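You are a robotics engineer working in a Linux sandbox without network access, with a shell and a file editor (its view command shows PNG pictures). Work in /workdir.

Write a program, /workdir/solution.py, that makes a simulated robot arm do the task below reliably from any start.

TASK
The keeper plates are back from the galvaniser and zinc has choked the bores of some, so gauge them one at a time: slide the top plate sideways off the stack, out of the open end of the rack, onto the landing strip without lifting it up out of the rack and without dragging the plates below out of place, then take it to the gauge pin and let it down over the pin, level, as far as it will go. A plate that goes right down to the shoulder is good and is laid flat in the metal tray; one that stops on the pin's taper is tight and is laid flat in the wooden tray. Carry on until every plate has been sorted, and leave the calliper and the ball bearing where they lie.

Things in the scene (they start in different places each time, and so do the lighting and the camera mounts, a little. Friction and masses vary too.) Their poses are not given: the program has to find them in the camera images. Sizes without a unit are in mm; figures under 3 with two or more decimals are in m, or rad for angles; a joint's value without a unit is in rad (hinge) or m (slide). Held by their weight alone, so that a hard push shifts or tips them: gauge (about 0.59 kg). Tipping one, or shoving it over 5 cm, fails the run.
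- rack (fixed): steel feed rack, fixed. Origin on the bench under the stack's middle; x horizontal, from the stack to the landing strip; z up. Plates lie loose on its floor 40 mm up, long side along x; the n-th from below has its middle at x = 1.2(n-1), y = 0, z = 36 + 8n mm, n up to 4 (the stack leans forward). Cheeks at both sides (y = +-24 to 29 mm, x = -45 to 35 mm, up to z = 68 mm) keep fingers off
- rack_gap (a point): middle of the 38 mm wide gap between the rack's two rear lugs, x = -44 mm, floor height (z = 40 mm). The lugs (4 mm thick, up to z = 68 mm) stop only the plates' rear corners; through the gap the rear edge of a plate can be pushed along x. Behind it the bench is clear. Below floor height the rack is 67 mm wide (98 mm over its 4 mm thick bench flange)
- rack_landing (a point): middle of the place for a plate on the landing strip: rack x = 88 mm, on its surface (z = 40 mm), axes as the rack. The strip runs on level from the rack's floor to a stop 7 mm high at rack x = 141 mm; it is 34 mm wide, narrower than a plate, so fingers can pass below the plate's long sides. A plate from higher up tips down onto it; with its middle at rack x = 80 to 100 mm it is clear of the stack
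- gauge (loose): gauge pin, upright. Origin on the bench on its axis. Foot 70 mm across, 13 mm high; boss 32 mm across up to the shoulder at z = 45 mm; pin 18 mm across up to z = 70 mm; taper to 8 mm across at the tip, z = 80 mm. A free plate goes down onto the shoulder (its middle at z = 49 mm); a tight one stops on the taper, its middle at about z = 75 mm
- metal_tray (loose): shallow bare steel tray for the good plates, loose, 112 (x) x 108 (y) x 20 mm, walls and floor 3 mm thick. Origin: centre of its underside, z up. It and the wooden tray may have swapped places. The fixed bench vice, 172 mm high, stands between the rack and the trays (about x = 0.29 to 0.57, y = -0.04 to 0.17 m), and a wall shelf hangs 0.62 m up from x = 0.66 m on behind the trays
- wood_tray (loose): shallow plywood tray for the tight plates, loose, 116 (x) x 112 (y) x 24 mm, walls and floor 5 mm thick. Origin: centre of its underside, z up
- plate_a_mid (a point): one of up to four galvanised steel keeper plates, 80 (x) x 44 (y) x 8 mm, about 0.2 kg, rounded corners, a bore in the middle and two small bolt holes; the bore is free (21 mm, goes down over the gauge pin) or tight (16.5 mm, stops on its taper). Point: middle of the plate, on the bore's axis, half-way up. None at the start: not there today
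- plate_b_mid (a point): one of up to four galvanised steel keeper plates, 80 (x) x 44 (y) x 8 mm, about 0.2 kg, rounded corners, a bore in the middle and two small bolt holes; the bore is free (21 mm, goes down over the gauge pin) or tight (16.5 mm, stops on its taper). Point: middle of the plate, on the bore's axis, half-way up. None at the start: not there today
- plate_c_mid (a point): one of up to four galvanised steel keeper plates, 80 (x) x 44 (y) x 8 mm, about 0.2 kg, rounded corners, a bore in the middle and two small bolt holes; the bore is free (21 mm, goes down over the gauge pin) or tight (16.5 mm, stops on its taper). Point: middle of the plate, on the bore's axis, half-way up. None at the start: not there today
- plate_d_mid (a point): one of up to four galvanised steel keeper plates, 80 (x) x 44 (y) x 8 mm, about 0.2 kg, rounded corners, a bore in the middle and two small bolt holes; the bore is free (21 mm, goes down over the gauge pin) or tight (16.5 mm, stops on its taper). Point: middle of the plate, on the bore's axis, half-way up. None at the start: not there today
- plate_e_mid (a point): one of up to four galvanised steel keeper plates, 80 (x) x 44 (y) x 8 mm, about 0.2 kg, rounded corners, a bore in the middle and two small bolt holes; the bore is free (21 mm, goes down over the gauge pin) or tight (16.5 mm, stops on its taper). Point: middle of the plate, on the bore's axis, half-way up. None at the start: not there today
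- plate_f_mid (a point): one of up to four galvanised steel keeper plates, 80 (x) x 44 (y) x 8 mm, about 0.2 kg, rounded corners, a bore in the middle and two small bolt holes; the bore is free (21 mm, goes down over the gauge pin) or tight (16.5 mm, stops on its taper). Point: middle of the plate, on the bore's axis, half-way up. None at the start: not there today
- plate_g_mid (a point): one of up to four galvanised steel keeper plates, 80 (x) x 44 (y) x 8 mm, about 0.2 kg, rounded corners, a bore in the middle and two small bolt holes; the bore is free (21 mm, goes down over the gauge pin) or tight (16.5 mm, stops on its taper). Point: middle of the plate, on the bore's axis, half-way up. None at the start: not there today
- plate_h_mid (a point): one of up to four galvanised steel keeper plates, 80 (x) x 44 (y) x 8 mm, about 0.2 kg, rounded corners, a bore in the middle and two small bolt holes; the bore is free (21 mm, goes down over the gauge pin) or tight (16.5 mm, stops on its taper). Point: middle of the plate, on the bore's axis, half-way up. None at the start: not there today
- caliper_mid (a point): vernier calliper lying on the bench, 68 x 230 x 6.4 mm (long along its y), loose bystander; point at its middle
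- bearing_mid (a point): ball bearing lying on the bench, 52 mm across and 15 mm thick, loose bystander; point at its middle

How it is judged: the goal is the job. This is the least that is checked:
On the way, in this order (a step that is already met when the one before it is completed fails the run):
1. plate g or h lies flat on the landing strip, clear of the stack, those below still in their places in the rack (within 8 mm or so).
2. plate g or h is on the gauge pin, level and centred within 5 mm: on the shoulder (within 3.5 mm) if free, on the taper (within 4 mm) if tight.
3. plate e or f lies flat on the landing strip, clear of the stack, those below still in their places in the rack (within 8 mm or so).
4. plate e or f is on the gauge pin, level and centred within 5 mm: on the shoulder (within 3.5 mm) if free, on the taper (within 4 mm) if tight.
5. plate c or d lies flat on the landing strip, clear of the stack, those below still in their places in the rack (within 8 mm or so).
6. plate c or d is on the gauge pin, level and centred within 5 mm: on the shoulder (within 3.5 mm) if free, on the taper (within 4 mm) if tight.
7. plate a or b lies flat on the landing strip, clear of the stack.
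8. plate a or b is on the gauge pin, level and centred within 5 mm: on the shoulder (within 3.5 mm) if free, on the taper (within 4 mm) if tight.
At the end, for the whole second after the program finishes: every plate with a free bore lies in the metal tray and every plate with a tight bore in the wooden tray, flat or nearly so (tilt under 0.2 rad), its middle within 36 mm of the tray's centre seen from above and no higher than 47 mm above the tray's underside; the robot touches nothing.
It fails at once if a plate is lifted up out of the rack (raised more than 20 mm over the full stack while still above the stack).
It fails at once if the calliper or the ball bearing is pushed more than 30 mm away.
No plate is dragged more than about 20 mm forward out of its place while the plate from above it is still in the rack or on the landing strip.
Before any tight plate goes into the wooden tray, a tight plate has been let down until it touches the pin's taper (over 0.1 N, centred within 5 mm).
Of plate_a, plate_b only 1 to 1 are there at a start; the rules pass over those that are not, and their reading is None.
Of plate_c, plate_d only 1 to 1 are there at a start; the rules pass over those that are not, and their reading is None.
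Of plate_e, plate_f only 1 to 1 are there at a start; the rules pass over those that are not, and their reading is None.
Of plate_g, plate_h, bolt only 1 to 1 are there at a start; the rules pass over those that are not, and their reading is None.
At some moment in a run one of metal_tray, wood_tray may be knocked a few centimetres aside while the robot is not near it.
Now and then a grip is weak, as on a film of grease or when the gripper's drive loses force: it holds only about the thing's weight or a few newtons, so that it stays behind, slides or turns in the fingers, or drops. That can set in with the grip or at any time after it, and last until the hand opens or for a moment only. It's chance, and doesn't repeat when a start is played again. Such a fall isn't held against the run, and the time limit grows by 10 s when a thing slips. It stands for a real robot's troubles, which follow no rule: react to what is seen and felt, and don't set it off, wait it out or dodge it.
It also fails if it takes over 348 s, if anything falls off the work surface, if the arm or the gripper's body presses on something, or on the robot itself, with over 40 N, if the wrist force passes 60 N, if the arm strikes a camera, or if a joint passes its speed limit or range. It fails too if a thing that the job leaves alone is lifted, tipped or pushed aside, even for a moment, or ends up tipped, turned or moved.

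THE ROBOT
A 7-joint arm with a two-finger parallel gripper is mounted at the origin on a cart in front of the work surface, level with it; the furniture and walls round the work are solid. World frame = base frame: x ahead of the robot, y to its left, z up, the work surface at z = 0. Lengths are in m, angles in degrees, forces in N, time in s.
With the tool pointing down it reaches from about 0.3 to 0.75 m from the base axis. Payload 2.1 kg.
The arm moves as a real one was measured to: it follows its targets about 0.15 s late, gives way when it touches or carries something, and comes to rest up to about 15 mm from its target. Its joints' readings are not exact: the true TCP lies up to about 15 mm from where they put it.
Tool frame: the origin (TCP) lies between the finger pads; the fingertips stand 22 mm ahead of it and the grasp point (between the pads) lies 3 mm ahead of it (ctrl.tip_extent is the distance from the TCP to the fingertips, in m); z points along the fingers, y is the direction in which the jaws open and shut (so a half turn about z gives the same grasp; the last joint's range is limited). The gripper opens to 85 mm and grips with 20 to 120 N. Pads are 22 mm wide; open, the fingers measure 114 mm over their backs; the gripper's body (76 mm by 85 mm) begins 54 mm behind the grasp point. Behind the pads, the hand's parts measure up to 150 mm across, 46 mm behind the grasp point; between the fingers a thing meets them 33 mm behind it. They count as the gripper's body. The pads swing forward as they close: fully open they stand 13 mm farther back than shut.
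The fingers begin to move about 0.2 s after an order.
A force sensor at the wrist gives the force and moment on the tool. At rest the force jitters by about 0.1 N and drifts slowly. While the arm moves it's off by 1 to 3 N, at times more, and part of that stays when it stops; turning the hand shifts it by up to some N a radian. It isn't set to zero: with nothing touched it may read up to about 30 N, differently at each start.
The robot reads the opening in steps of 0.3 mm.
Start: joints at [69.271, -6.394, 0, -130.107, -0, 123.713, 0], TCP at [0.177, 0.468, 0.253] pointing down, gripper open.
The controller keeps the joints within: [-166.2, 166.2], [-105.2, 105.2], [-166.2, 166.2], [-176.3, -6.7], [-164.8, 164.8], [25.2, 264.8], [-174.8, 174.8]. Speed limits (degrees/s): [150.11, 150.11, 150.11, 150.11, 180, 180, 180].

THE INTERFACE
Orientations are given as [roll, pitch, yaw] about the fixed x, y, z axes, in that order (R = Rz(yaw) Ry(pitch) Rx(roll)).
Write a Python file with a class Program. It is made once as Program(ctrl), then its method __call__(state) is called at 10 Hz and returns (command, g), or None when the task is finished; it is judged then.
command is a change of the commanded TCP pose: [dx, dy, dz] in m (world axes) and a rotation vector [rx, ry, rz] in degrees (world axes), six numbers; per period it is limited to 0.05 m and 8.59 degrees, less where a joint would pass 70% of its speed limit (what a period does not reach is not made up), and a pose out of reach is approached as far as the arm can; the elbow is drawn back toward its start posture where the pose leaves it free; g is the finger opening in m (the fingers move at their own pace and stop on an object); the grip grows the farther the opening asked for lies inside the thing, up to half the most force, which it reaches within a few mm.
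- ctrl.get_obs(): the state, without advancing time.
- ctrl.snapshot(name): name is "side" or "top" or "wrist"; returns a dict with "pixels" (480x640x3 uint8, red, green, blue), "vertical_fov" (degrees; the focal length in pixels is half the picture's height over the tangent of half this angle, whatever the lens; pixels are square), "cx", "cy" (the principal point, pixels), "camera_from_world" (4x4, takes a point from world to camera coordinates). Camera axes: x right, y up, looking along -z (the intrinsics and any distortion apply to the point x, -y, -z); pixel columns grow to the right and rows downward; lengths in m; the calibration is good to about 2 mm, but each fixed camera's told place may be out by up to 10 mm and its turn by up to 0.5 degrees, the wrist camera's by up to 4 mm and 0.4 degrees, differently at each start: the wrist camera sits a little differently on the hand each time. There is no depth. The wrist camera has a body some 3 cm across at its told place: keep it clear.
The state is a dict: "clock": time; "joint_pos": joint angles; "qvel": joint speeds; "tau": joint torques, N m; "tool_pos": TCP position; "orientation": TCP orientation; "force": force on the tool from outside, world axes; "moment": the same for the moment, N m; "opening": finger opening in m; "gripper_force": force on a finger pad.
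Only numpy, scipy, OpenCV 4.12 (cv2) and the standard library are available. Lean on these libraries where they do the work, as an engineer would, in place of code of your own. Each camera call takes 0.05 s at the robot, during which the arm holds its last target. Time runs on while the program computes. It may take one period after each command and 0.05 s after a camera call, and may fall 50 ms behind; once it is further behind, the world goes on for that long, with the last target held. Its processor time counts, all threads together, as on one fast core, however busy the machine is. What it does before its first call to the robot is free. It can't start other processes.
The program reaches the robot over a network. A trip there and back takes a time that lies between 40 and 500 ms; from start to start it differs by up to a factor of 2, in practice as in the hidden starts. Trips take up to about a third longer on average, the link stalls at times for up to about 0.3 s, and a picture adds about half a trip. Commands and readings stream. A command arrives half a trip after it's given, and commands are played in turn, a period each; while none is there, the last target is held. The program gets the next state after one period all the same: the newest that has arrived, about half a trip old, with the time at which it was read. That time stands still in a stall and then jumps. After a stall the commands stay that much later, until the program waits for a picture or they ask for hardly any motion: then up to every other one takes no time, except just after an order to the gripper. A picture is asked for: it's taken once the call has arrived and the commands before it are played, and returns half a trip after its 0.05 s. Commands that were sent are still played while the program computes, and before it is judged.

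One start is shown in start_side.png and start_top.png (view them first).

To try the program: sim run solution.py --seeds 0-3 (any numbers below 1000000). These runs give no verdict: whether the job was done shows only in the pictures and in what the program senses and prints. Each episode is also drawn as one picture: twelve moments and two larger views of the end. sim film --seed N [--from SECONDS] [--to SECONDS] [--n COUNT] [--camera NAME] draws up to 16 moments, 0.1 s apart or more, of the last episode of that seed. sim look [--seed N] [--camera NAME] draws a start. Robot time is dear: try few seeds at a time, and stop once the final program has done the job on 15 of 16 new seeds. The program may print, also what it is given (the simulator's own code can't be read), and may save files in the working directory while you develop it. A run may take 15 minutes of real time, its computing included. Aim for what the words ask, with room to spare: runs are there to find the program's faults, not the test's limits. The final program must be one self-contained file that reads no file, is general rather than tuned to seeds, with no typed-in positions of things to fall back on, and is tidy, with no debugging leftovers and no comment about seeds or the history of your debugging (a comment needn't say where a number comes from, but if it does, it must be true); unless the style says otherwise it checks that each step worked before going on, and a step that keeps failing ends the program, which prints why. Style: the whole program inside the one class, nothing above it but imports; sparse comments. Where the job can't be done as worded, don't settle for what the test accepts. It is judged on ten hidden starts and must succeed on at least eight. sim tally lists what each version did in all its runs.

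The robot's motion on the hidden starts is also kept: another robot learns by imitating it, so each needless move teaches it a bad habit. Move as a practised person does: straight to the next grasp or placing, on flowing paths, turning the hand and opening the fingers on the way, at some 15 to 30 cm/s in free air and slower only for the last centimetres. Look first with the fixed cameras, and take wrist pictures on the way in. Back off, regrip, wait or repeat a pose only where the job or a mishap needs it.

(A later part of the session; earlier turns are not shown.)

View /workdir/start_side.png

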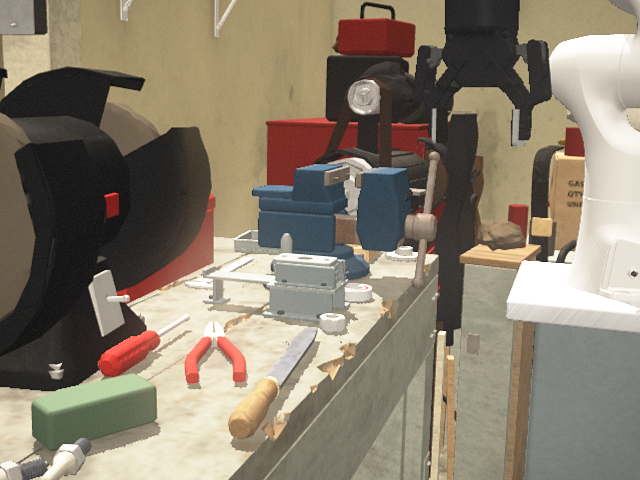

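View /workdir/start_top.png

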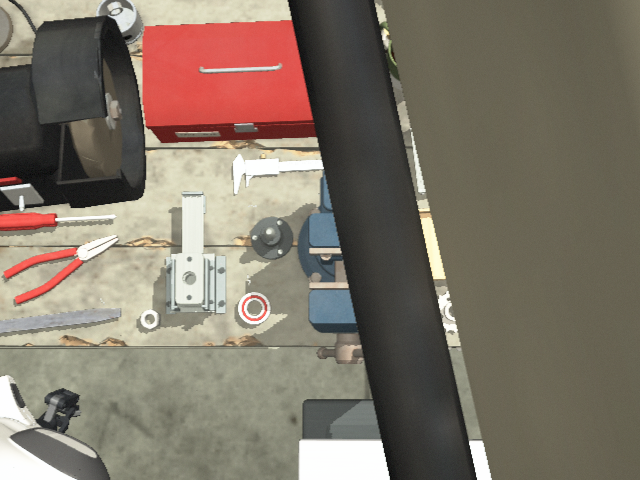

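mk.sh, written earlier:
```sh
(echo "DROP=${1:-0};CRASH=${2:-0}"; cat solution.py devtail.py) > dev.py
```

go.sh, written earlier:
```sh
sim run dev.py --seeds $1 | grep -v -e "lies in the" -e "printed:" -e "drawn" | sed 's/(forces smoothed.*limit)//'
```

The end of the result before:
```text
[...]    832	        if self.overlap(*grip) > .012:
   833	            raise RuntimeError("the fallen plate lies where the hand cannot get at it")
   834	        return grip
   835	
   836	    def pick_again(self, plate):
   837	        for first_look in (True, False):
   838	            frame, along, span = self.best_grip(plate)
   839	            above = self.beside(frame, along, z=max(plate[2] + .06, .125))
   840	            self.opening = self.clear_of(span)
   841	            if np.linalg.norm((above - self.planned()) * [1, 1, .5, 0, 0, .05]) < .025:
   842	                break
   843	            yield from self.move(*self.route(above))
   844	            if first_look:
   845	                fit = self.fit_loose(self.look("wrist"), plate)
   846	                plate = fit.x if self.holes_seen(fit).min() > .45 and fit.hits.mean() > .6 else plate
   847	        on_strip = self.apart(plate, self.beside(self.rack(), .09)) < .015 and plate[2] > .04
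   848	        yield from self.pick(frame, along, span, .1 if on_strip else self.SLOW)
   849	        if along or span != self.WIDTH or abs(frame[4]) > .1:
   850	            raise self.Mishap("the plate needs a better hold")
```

```bash
cd /workdir && cat > /tmp/e.py <<'EOF'
from ed import *
rep("""            scores.append(sum(cv2.filter2D(slope / scale, -1, band * axis / r / band.sum()) for slope, axis in ((du, x), (dv, y))))
""","""            band /= r * band.sum()
            scores.append(cv2.filter2D(du / scale, -1, band * x) + cv2.filter2D(dv / scale, -1, band * y))
""")
rep("""            guesses = [np.array([0, 0, z, 0, pitch, 0]) for z in np.arange(-.02, .02, .006) for pitch in np.arange(-.6, .7, .2)]
""","""            guesses = [np.array([0, 0, z, 0, pitch, 0])
                       for z in np.arange(-.02, .02, .006) for pitch in np.arange(-.6, .7, .2)]
""")
save()
EOF
PYTHONPATH=. python3 /tmp/e.py; awk 'length>125{print FILENAME": "FNR}' solution.py; md5sum solution.py; time sim run solution.py --seeds 100-103
```

```text
8723e892238c29658dc47571d385f4e1  solution.py
seed 100: ran (71.24 s, 1.46 s of it while the program computed)
  peaks (forces smoothed over 0.04 s; joint_speed as a share of its limit): {'wrist_N': 13.66, 'joint_speed': 0.42}
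  printed:
    Plate 4 lies in the wood tray
    Plate 3 lies in the metal tray
    Plate 2 lies in the metal tray
    Plate 1 lies in the wood tray
seed 101: ran (60.6 s, 1.64 s of it while the program computed)
  peaks (forces smoothed over 0.04 s; joint_speed as a share of its limit): {'wrist_N': 7.62, 'joint_speed': 0.41}
  printed:
    Plate 3 lies in the metal tray
    Trying again: the plate slipped out of the fingers
    Plate 2 lies in the metal tray
    Plate 1 lies in the metal tray
seed 102: ran (53.84 s, 2.22 s of it while the program computed)
  peaks (forces smoothed over 0.04 s; joint_speed as a share of its limit): {'wrist_N': 7.47, 'joint_speed': 0.46}
  printed:
    Plate 3 lies in the metal tray
    Plate 2 lies in the metal tray
    Stopped: the plate cannot be laid in the wood tray
seed 103: ran (58.93 s, 1.71 s of it while the program computed)
  peaks (forces smoothed over 0.04 s; joint_speed as a share of its limit): {'wrist_N': 11.54, 'joint_speed': 0.45}
  printed:
    Plate 3 lies in the metal tray
    Plate 2 lies in the metal tray
    Plate 1 lies in the wood tray
seed 100 drawn, picture: /workdir/pics/film_35_100.png
seed 101 drawn, picture: /workdir/pics/film_35_101.png
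seed 102 drawn, picture: /workdir/pics/film_35_102.png
seed 103 drawn, picture: /workdir/pics/film_35_103.png
4 run

real	1m23.836s
user	0m0.024s
sys	0m0.000s
```

View /workdir/pics/film_35_102.png

```bash
cd /workdir && cat devtail.py mk.sh go.sh show.py ends.py
```

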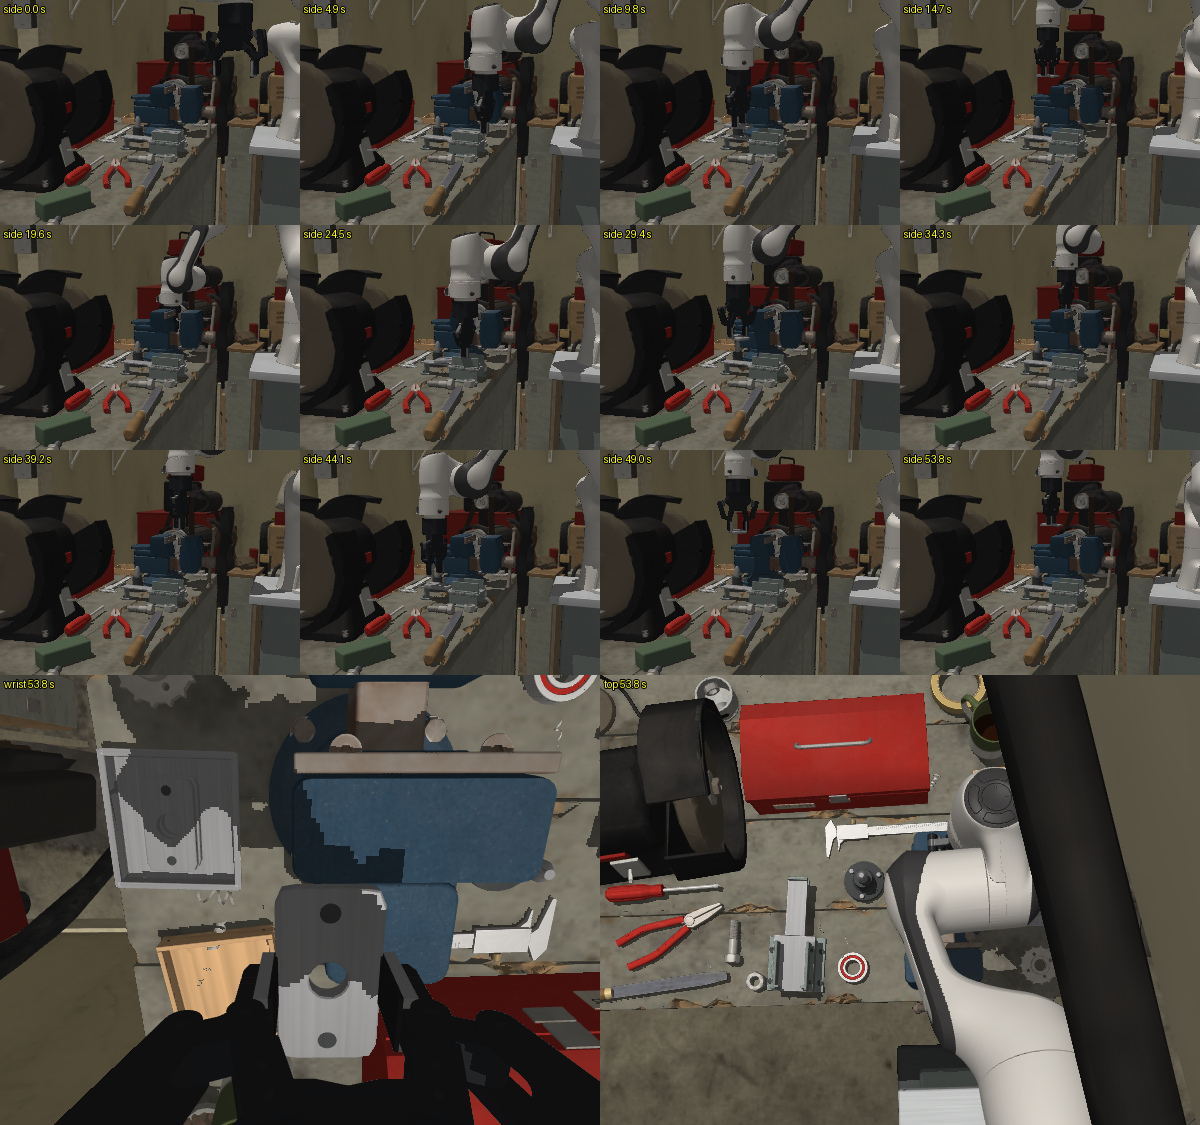

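```text

Base=Program
import pickle,time,traceback
class Program(Base):
    def __init__(s,ctrl):
        np.set_printoptions(precision=1,suppress=True,linewidth=200)
        s.L=[];s.P=[];s.goal=None;s.real=ctrl
        class C:
            def snapshot(_,n):
                p=ctrl.snapshot(n);s.P.append(dict(name=n,shot=p,st=ctrl.get_obs(),k=len(s.L),fits=[],calib=s.calib.copy()));return p
            get_obs=staticmethod(ctrl.get_obs)
        super().__init__(C())
    def __call__(s,st):
        try: r=super().__call__(st)
        except Exception: print(traceback.format_exc()[-700:]);r=None
        if r is not None and DROP and not CRASH and getattr(s,'t0',None) and s.t0<=len(s.L)<s.t0+2 and s.held is not None: r=(r[0],.049)
        if r is not None and DROP and getattr(s,'t0',None) and CRASH and s.held is not None and s.t0<=len(s.L) and not s.reg: r=(r[0],[.0432,.0436,.0439,.0434][s.stacked])
        if r is None:
            try:
                for n in ('top','wrist'): s.ctrl.snapshot(n)
            except Exception: pass
            s.dump()
        else:
            s.L.append((st,s.goal,s.measured(),s.opening,r[0],s.target.copy()))
        return r
    def dump(s):
        key=abs(int(s.P[0]['shot']['camera_from_world'][0,3]*1e6))
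        pickle.dump((s.L,s.P),open('/workdir/log/r_%d.pkl'%key,'wb'))
    def step(s,goal):
        if CRASH and len(s.P)==3: goal=np.array(goal)+[0,0,.006,0,0,0]
        s.goal=np.array(goal);return super().step(goal)
    def fit(s,view,outline,place,guess,info,reaches=(6,3,2)):
        f=super().fit(view,outline,place,guess,info,reaches)
        s.P[-1]['fits'].append((s.project(view,place(f.x),outline[:,:3]),f.hits,f.x));return f
    def say(s,*a): print('%5.1f'%s.state['clock'],*a)
    def survey(s):
        yield from super().survey()
        s.say('key',abs(int(s.P[0]['shot']['camera_from_world'][0,3]*1e6)),'n',s.stacked,s.calib[[1,3,4,5]]*1e3,[int(f[1].sum()) for f in s.P[-1]['fits']],[k for k in s.trays if s.trays[k] is not None],'gauge',s.gauge[:2]*1e3)
    def slide_off(s):
        k=len(s.L);count=s.stacked;r=yield from super().slide_off()
        Ri=np.linalg.inv(s.matrix(s.rack()));m=np.array([(Ri@[*l[2][:3],1])[:3]*1e3 for l in s.L[k:]]);h=40+8*count+22
        m=m[(m[:,2]<h+8)&(abs(m[:,1])<10)&(m[:,0]>-53)&(m[:,0]<0)]
        f=lambda p:(Ri@[*p[:3],1])[:2]*1e3
        s.note='push y %.1f..%.1f z %.1f..%.1f'%(m[:,1].min(),m[:,1].max(),m[:,2].min()-h,m[:,2].max()-h)+' land %s'%f(r[0])+(' top dx %.1f'%(f(s.P[-1]['fits'][-1][2])[0]-1.2*(count-2)) if count>1 else '')
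        return r
    def let_down(s,*a):
        r=yield from super().let_down(*a);F=max(l[0]['force'][2] for l in s.L[-8:])-s.L[-15][0]['force'][2]
        s.note+=' |%s %.1f (%.1f %.1f) %.0fN h%s'%('T' if r else 'F',s.held_plate()[2]*1e3,*(s.measured()-s.planned())[:2]*1e3,F,[int(100*f[1].mean()) for f in s.P[-1]['fits'][-2:]])
        return r
    def check_hold(s,v):
        h=s.held;r=super().check_hold(v);s.note+=' dh%s'%((s.held-h)[[0,2]]*1e3);return r
    def spot_in_tray(s,v,k):
        r=super().spot_in_tray(v,k);s.note+=' spot%s'%(s.within(s.trays[k],r[:3])[:2]*1e3);return r
    def recover(s):
        s.say(s.note);s.note='  recover pic %d'%len(s.P);r=yield from super().recover();s.say('found',r*[1e3,1e3,1e3,57.3,57.3,57.3]);s.dump();return r
    def sort(s,*p):
        s.t0=None;yield from super().sort(*p);s.say(s.note,s.verdict)
    def pick(s,*p):
        yield from super().pick(*p)
        s.reg=s.t0 is not None
        if DROP and s.t0 is None: s.t0=len(s.L)+int(DROP[s.stacked]*10)
(echo "DROP=${1:-0};CRASH=${2:-0}"; cat solution.py devtail.py) > dev.py
sim run dev.py --seeds $1 | grep -v -e "lies in the" -e "printed:" -e "drawn" | sed 's/(forces smoothed.*limit)//'
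import pickle,sys,cv2,numpy as np
L,P=pickle.load(open('log/r_%s.pkl'%sys.argv[1],'rb'))
idx=[int(a) for a in sys.argv[2:]] or range(len(P));out=[]
for i in idx:
    p=P[i];im=p['shot']['pixels'][...,::-1].copy()
    for uv,h,x in p['fits']:
        for u,k in zip(uv,h): cv2.circle(im,tuple(np.clip(np.round(u),-999,999).astype(int).tolist()),1,(0,255,0) if k else (0,0,255),-1)
    cv2.putText(im,'%d t=%.1f '%(i,p['st']['clock'])+' '.join('%.2f'%f[1].mean() for f in p['fits']),(5,20),0,.7,(0,255,255),2);out.append(im)
c=4 if len(out)>6 else min(3,len(out))
while len(out)%c: out.append(out[0]*0)
m=np.vstack([np.hstack(out[i:i+c]) for i in range(0,len(out),c)])
cv2.imwrite('m.png',cv2.resize(m,None,fx=.7,fy=.7,interpolation=cv2.INTER_AREA) if c==4 else m)
import pickle,sys,cv2,numpy as np
out=[]
for k in sys.argv[1:]:
    L,P=pickle.load(open('log/r_%s.pkl'%k,'rb'))
    a=P[-1]['shot']['pixels'][40:400,170:490,::-1].copy();b=cv2.resize(P[-2]['shot']['pixels'][90:370,150:530,::-1],(488,360))
    im=np.hstack([a,b]);cv2.putText(im,k,(5,20),0,.7,(0,255,255),2);out.append(im)
while len(out)%2: out.append(out[0]*0)
cv2.imwrite('m.png',np.vstack([np.hstack(out[i:i+2]) for i in range(0,len(out),2)]))
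```

```bash
cd /workdir && sh mk.sh && sh go.sh 102; ls -t log | head -2; ls log | wc -l
```

```text
seed 102: ran (54.51 s, 2.34 s of it while the program computed)
  peaks : {'wrist_N': 7.48, 'joint_speed': 0.46}
      3.0 key 166097 n 3 [ 4.6 -4.2 15.8 -3.4] [174, 118] [] gauge [510.6 204.4]
     19.4 push y -0.3..1.3 z -5.2..-4.6 land [83.  -2.6] top dx 0.3 |T 48.7 (-0.1 1.0) 13N h[43, 69] dh[ 0.3 -0.5] spot[0. 0.] |T 6.4 (2.0 -1.2) 7N h[75, 71] metal
     36.9 push y -0.1..0.8 z -4.5..-4.3 land [82.6 -2. ] top dx -0.0 |T 48.9 (-0.3 0.4) 4N h[42, 70] dh[ 0.6 -0.6] spot[ 0.4 -2.3] |T 14.2 (2.1 -0.9) 16N h[71, 50] metal
    Stopped: the plate cannot be laid in the wood tray
1 run
r_166097.pkl
r_124889.pkl
13
```

```bash
cd /workdir && python3 show.py 166097; python3 - <<'EOF'
import pickle,glob,numpy as np
np.set_printoptions(precision=3,suppress=True,linewidth=200)
for f in glob.glob('log/r_*.pkl'):
    L,P=pickle.load(open(f,'rb'))
    print(f,len(P))
    for i,p in enumerate(P):
        if p['name']=='wrist' and p['st']['tool_pos'][1]<.1:
            print('   ',i,np.array(p['st']['tool_pos']),[(x[2][[0,1,5]].round(3).tolist(),round(x[1].mean(),2)) for x in p['fits'] if len(x[1])>140 and len(x[2])==6])
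EOF
```

View /workdir/m.png

```text
log/r_142731.pkl 14
    4 [0.521 0.026 0.221] [([0.462, -0.077, -0.015], np.float64(0.62)), ([0.574, -0.097, -0.014], np.float64(0.77))]
    5 [ 0.596 -0.101  0.165] [([0.577, -0.099, -0.022], np.float64(0.72))]
    7 [ 0.484 -0.081  0.164] [([0.463, -0.076, -0.016], np.float64(0.73))]
    9 [ 0.484 -0.08   0.164] [([0.463, -0.076, -0.014], np.float64(0.73))]
    11 [ 0.485 -0.08   0.164] [([0.463, -0.076, -0.014], np.float64(0.72))]
    13 [ 0.466 -0.077  0.128] []
log/r_112245.pkl 13
    4 [ 0.497 -0.087  0.166] [([0.471, -0.081, 0.055], np.float64(0.73))]
    6 [ 0.494 -0.085  0.167] [([0.471, -0.081, 0.055], np.float64(0.72))]
    8 [ 0.494 -0.085  0.166] [([0.471, -0.081, 0.055], np.float64(0.72))]
    10 [ 0.494 -0.085  0.166] [([0.471, -0.081, 0.055], np.float64(0.72))]
    12 [ 0.474 -0.083  0.129] []
log/r_113454.pkl 17
    5 [0.522 0.027 0.222] [([0.625, -0.093, 0.03], np.float64(0.66)), ([0.478, -0.077, 0.038], np.float64(0.91))]
    6 [ 0.648 -0.099  0.165] [([0.62, -0.089, 0.033], np.float64(0.74))]
    8 [ 0.642 -0.094  0.165] [([0.62, -0.089, 0.034], np.float64(0.72))]
    9 [ 0.623 -0.093  0.131] []
    10 [ 0.662 -0.095  0.234] [([0.62, -0.089, 0.034], np.float64(0.91))]
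    12 [ 0.5   -0.081  0.165] [([0.478, -0.078, 0.037], np.float64(0.71))]
    14 [ 0.642 -0.094  0.165] [([0.628, -0.093, 0.029], np.float64(0.69))]
    16 [ 0.623 -0.091  0.127] []
log/r_166097.pkl 14
    4 [0.523 0.029 0.224] [([0.479, -0.093, -0.035], np.float64(0.73)), ([0.645, -0.057, 0.121], np.float64(0.43))]
    5 [ 0.502 -0.096  0.167] [([0.477, -0.09, -0.035], np.float64(0.72))]
    7 [ 0.501 -0.093  0.166] [([0.478, -0.09, -0.027], np.float64(0.71))]
    9 [0.523 0.029 0.224] [([0.48, -0.093, -0.028], np.float64(0.76)), ([0.645, -0.057, 0.121], np.float64(0.41))]
    10 [0.523 0.028 0.224] [([0.48, -0.093, -0.026], np.float64(0.73)), ([0.645, -0.057, 0.12], np.float64(0.4))]
    11 [0.523 0.027 0.224] [([0.48, -0.093, -0.026], np.float64(0.73)), ([0.646, -0.058, 0.119], np.float64(0.43))]
    13 [0.523 0.027 0.224] []
log/r_124889.pkl 14
    4 [0.521 0.027 0.222] [([0.457, -0.084, -0.112], np.float64(0.73)), ([0.608, -0.089, 0.07], np.float64(0.77))]
    5 [ 0.478 -0.09   0.167] [([0.456, -0.083, -0.112], np.float64(0.75))]
    7 [ 0.478 -0.088  0.165] [([0.457, -0.083, -0.11], np.float64(0.76))]
    9 [ 0.63  -0.091  0.165] [([0.607, -0.09, 0.068], np.float64(0.67))]
    11 [ 0.629 -0.092  0.165] [([0.607, -0.09, 0.071], np.float64(0.66))]
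    13 [ 0.61  -0.093  0.127] []
log/r_151011.pkl 15
    5 [0.522 0.027 0.223] [([0.443, -0.125, -0.029], np.float64(0.74)), ([0.616, -0.076, -0.121], np.float64(0.74))]
    6 [ 0.639 -0.085  0.165] [([0.617, -0.077, -0.125], np.float64(0.68))]
    8 [ 0.465 -0.13   0.167] [([0.444, -0.124, -0.024], np.float64(0.66))]
    12 [ 0.64  -0.085  0.165] [([0.617, -0.077, -0.121], np.float64(0.68))]
    14 [ 0.619 -0.08   0.127] []
```

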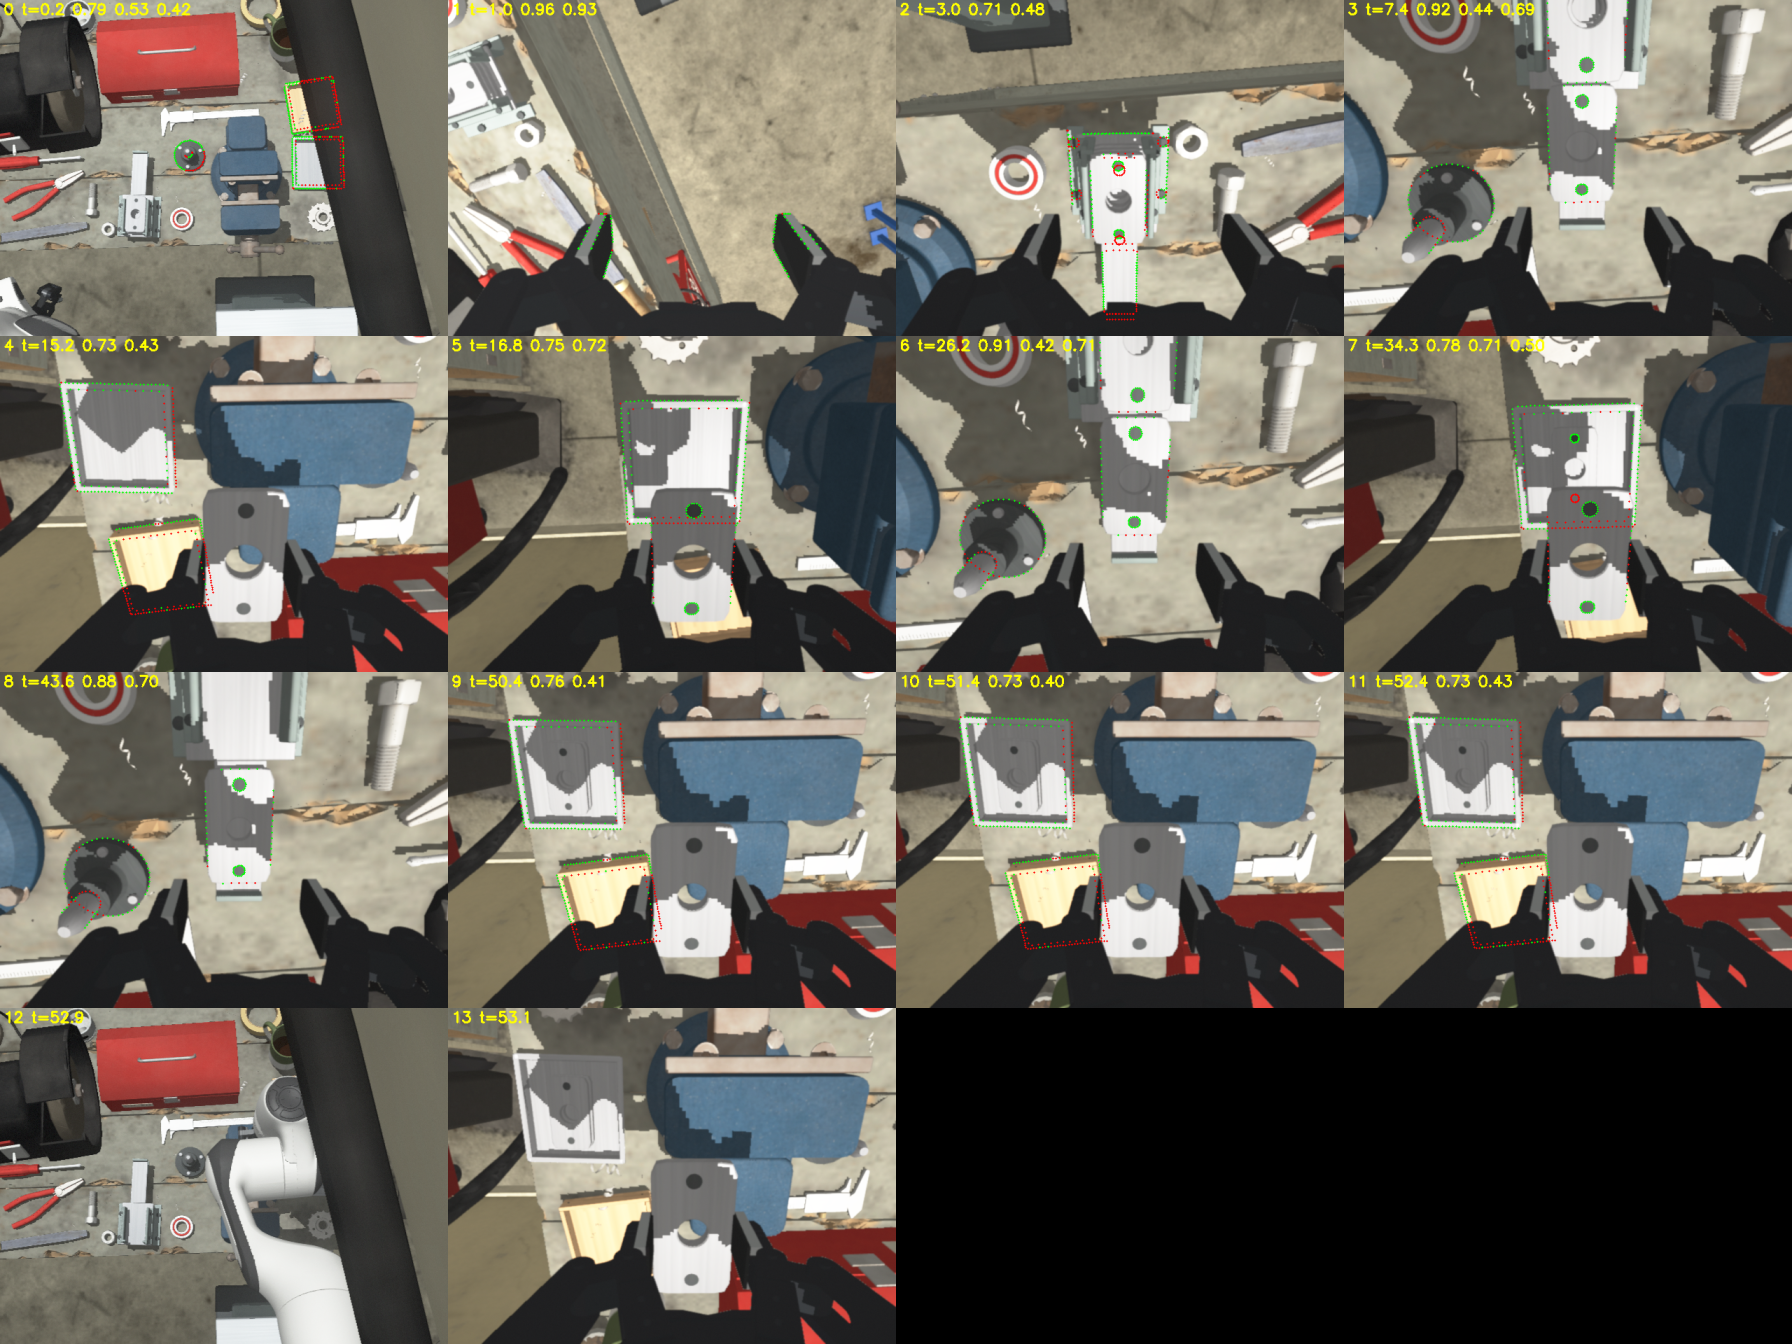

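```bash
cd /workdir && cat > /tmp/e.py <<'EOF'
from ed import *
rep("[.52, -.1, 0, 0, 0, 0]","[.555, -.09, 0, 0, 0, 0]")
rep("        self.trays = {}\n","        self.trays = dict.fromkeys(self.TRAYS)\n")
rep("""        return {kind: self.find_tray(view, kind, self.FAR_SIDE, (.16, .07), needed) for kind in self.TRAYS}
""","""        for kind in self.TRAYS:
            if self.trays[kind] is None:
                self.trays[kind] = self.find_tray(view, kind, self.FAR_SIDE, (.17, .08), needed)
""")
rep("""        self.gauge, self.trays = self.find_gauge(view, self.NEAR_SIDE, .15), self.find_trays(view, .5)
""","""        self.find_trays(view, .5)
        self.gauge = self.find_gauge(view, self.NEAR_SIDE, .15)
""")
rep("""        for _ in range(3):
            if self.trays[kind] is None:
                yield from self.move(*self.route(self.beside(self.FAR_SIDE, 0, .13, self.OVER_VICE)))
                self.trays = self.find_trays(self.look("wrist"), .43)
""","""        for ahead in (0, .07, -.08, 0):
            if self.trays[kind] is None:
                yield from self.move(*self.route(self.beside(self.FAR_SIDE, ahead, .12, self.OVER_VICE)))
                self.find_trays(self.look("wrist"), .43)
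""")
save()
EOF
PYTHONPATH=. python3 /tmp/e.py; sh mk.sh && sh go.sh 102; python3 show.py 166097 0 4 5 9 10 11
```

View /workdir/m.png

View /workdir/pics/film_35_101.png

```text
seed 102: ran (56.24 s, 1.62 s of it while the program computed)
  peaks : {'wrist_N': 7.46, 'joint_speed': 0.47}
      3.1 key 166097 n 3 [ 4.8 -4.2 14.4 -2.4] [171, 121] [] gauge [511.  204.4]
     19.5 push y -0.3..1.3 z -5.3..-4.6 land [82.9 -2.8] top dx 0.2 |T 48.5 (-0.1 1.0) 5N h[42, 70] dh[ 0.3 -0.3] spot[0. 0.] |T 6.5 (2.0 -1.2) 6N h[76, 71] metal
     36.9 push y -0.1..0.9 z -4.5..-4.4 land [82.5 -2. ] top dx -0.1 |T 48.7 (-0.3 0.4) 4N h[41, 70] dh[ 0.5 -0.5] spot[ 0.6 -2.6] |T 14.3 (2.0 -0.9) 7N h[72, 50] metal
     53.4 push y -0.4..0.8 z -4.5..-4.3 land [91.  -2.1] |T 74.0 (-0.9 0.7) 5N h[85, 70] dh[ 0.3 -0.4] spot[ -1.5 -10. ] |T 9.0 (1.0 -0.2) 6N h[82, 75] wood
1 run
```

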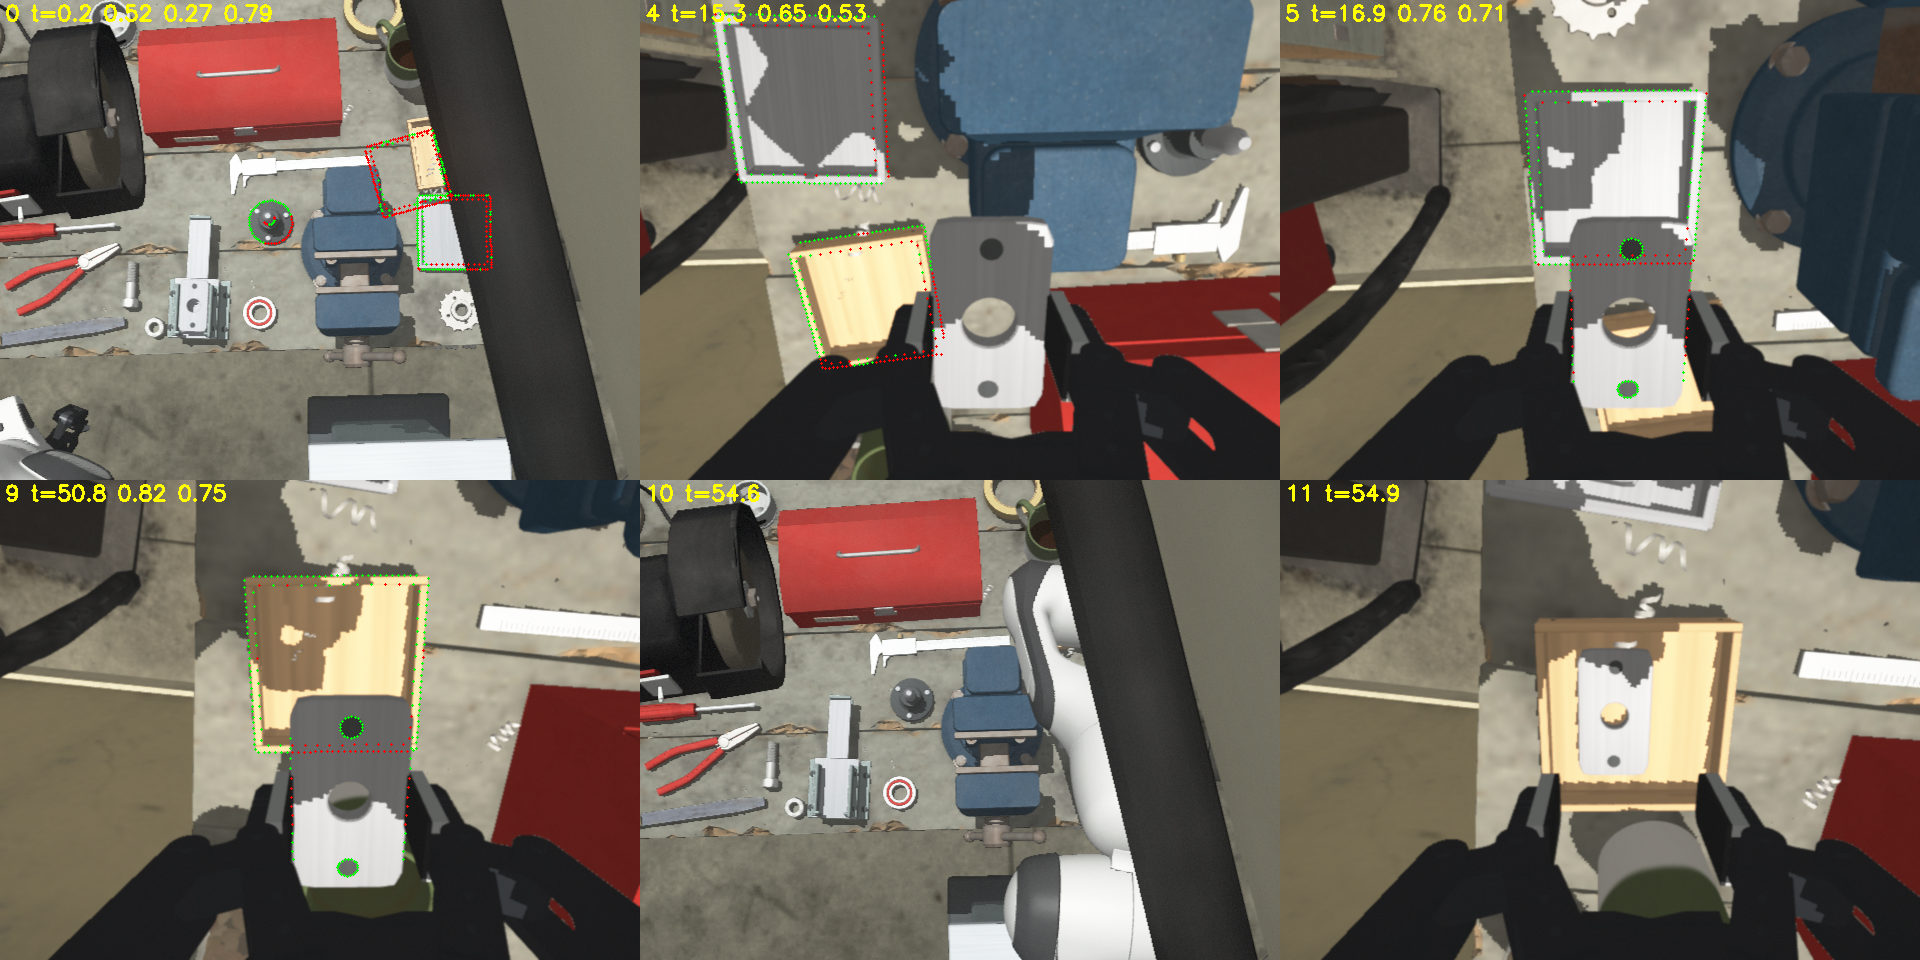

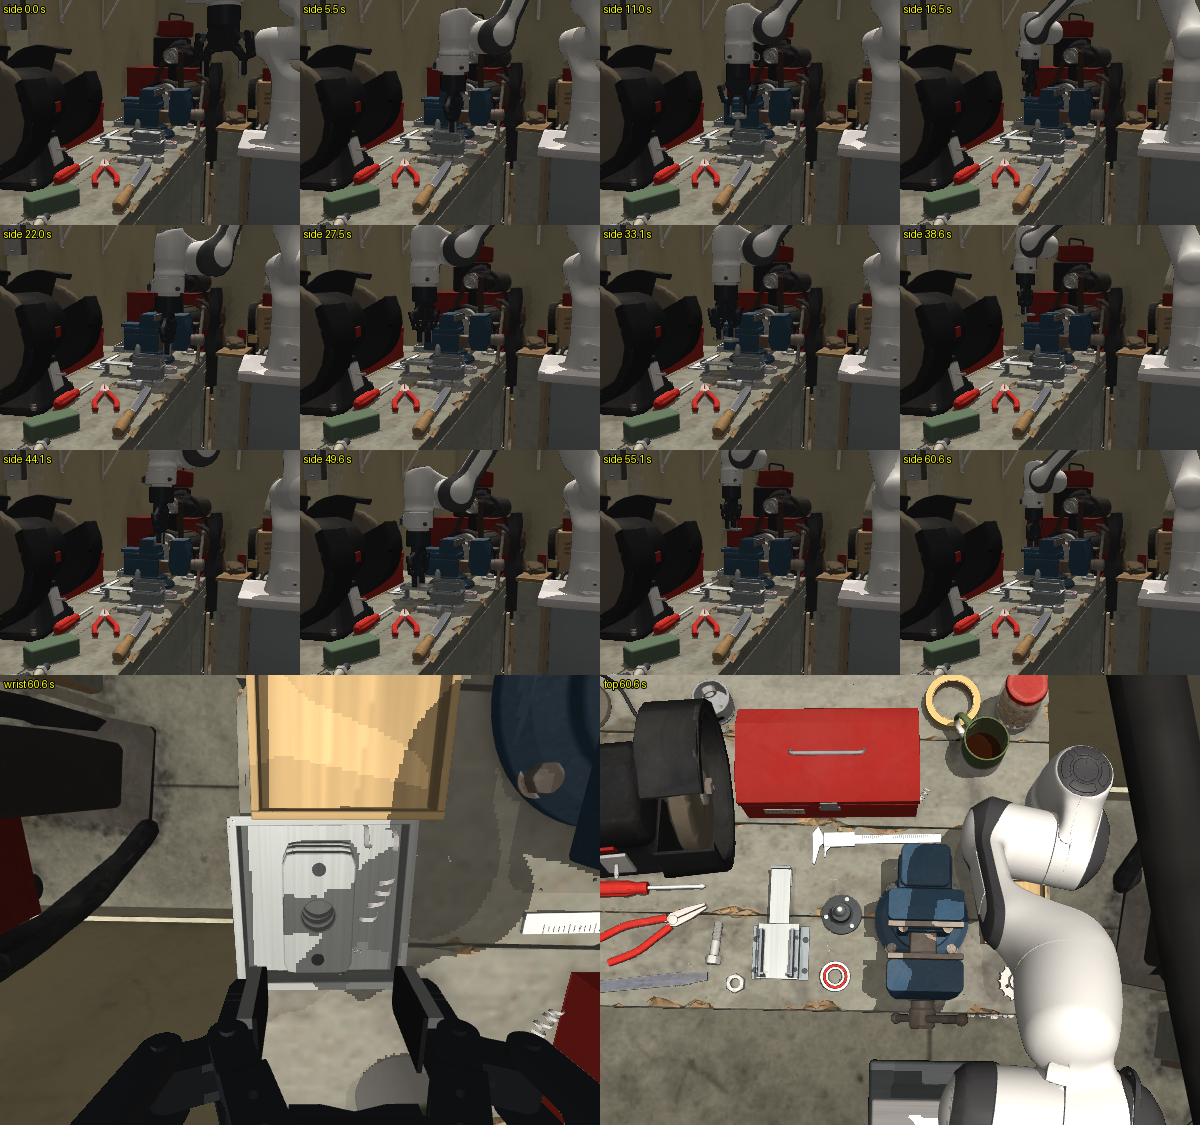

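```bash
cd /workdir && cat > /tmp/e.py <<'EOF'
from ed import *
rep("[.555, -.09, 0, 0, 0, 0]","[.54, -.1, 0, 0, 0, 0]")
rep("(.17, .08), needed","(.17, .07), needed")
rep("ahead, .12, self.OVER_VICE","ahead, .13, self.OVER_VICE")
rep("""self.find_trays(self.look("wrist"), .43)""","""self.find_trays(self.look("wrist"), .32)""")
rep("(0, .07, -.08, 0)","(0, .08, -.06, 0)")
save()
EOF
PYTHONPATH=. python3 /tmp/e.py; md5sum solution.py; sim run solution.py --seeds 104-107 | grep -v printed
```

```text
13835977bb70b670fb2ced6b0a38fff8  solution.py
seed 104: ran (70.33 s, 1.8 s of it while the program computed)
  peaks (forces smoothed over 0.04 s; joint_speed as a share of its limit): {'wrist_N': 12.46, 'joint_speed': 0.48}
    Plate 4 lies in the wood tray
    Plate 3 lies in the wood tray
    Plate 2 lies in the wood tray
    Plate 1 lies in the wood tray
seed 105: ran (64.18 s, 1.76 s of it while the program computed)
  peaks (forces smoothed over 0.04 s; joint_speed as a share of its limit): {'wrist_N': 9.53, 'joint_speed': 0.41}
    Trying again: the plate has shifted in the fingers
    Plate 3 lies in the metal tray
    Plate 2 lies in the wood tray
    Plate 1 lies in the wood tray
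seed 106: ran (55.53 s, 1.62 s of it while the program computed)
  peaks (forces smoothed over 0.04 s; joint_speed as a share of its limit): {'wrist_N': 9.54, 'joint_speed': 0.45}
    Plate 3 lies in the wood tray
    Plate 2 lies in the metal tray
    Plate 1 lies in the wood tray
seed 107: ran (77.86 s, 2.58 s of it while the program computed)
  peaks (forces smoothed over 0.04 s; joint_speed as a share of its limit): {'wrist_N': 10.72, 'joint_speed': 0.5}
    Plate 4 lies in the metal tray
    Trying again: the plate slipped out of the fingers
    Trying again: the plate may not lie as it should
    Plate 3 lies in the wood tray
    Plate 2 lies in the wood tray
    Plate 1 lies in the metal tray
seed 104 drawn, picture: /workdir/pics/film_41_104.png
seed 105 drawn, picture: /workdir/pics/film_41_105.png
seed 106 drawn, picture: /workdir/pics/film_41_106.png
seed 107 drawn, picture: /workdir/pics/film_41_107.png
4 run
```

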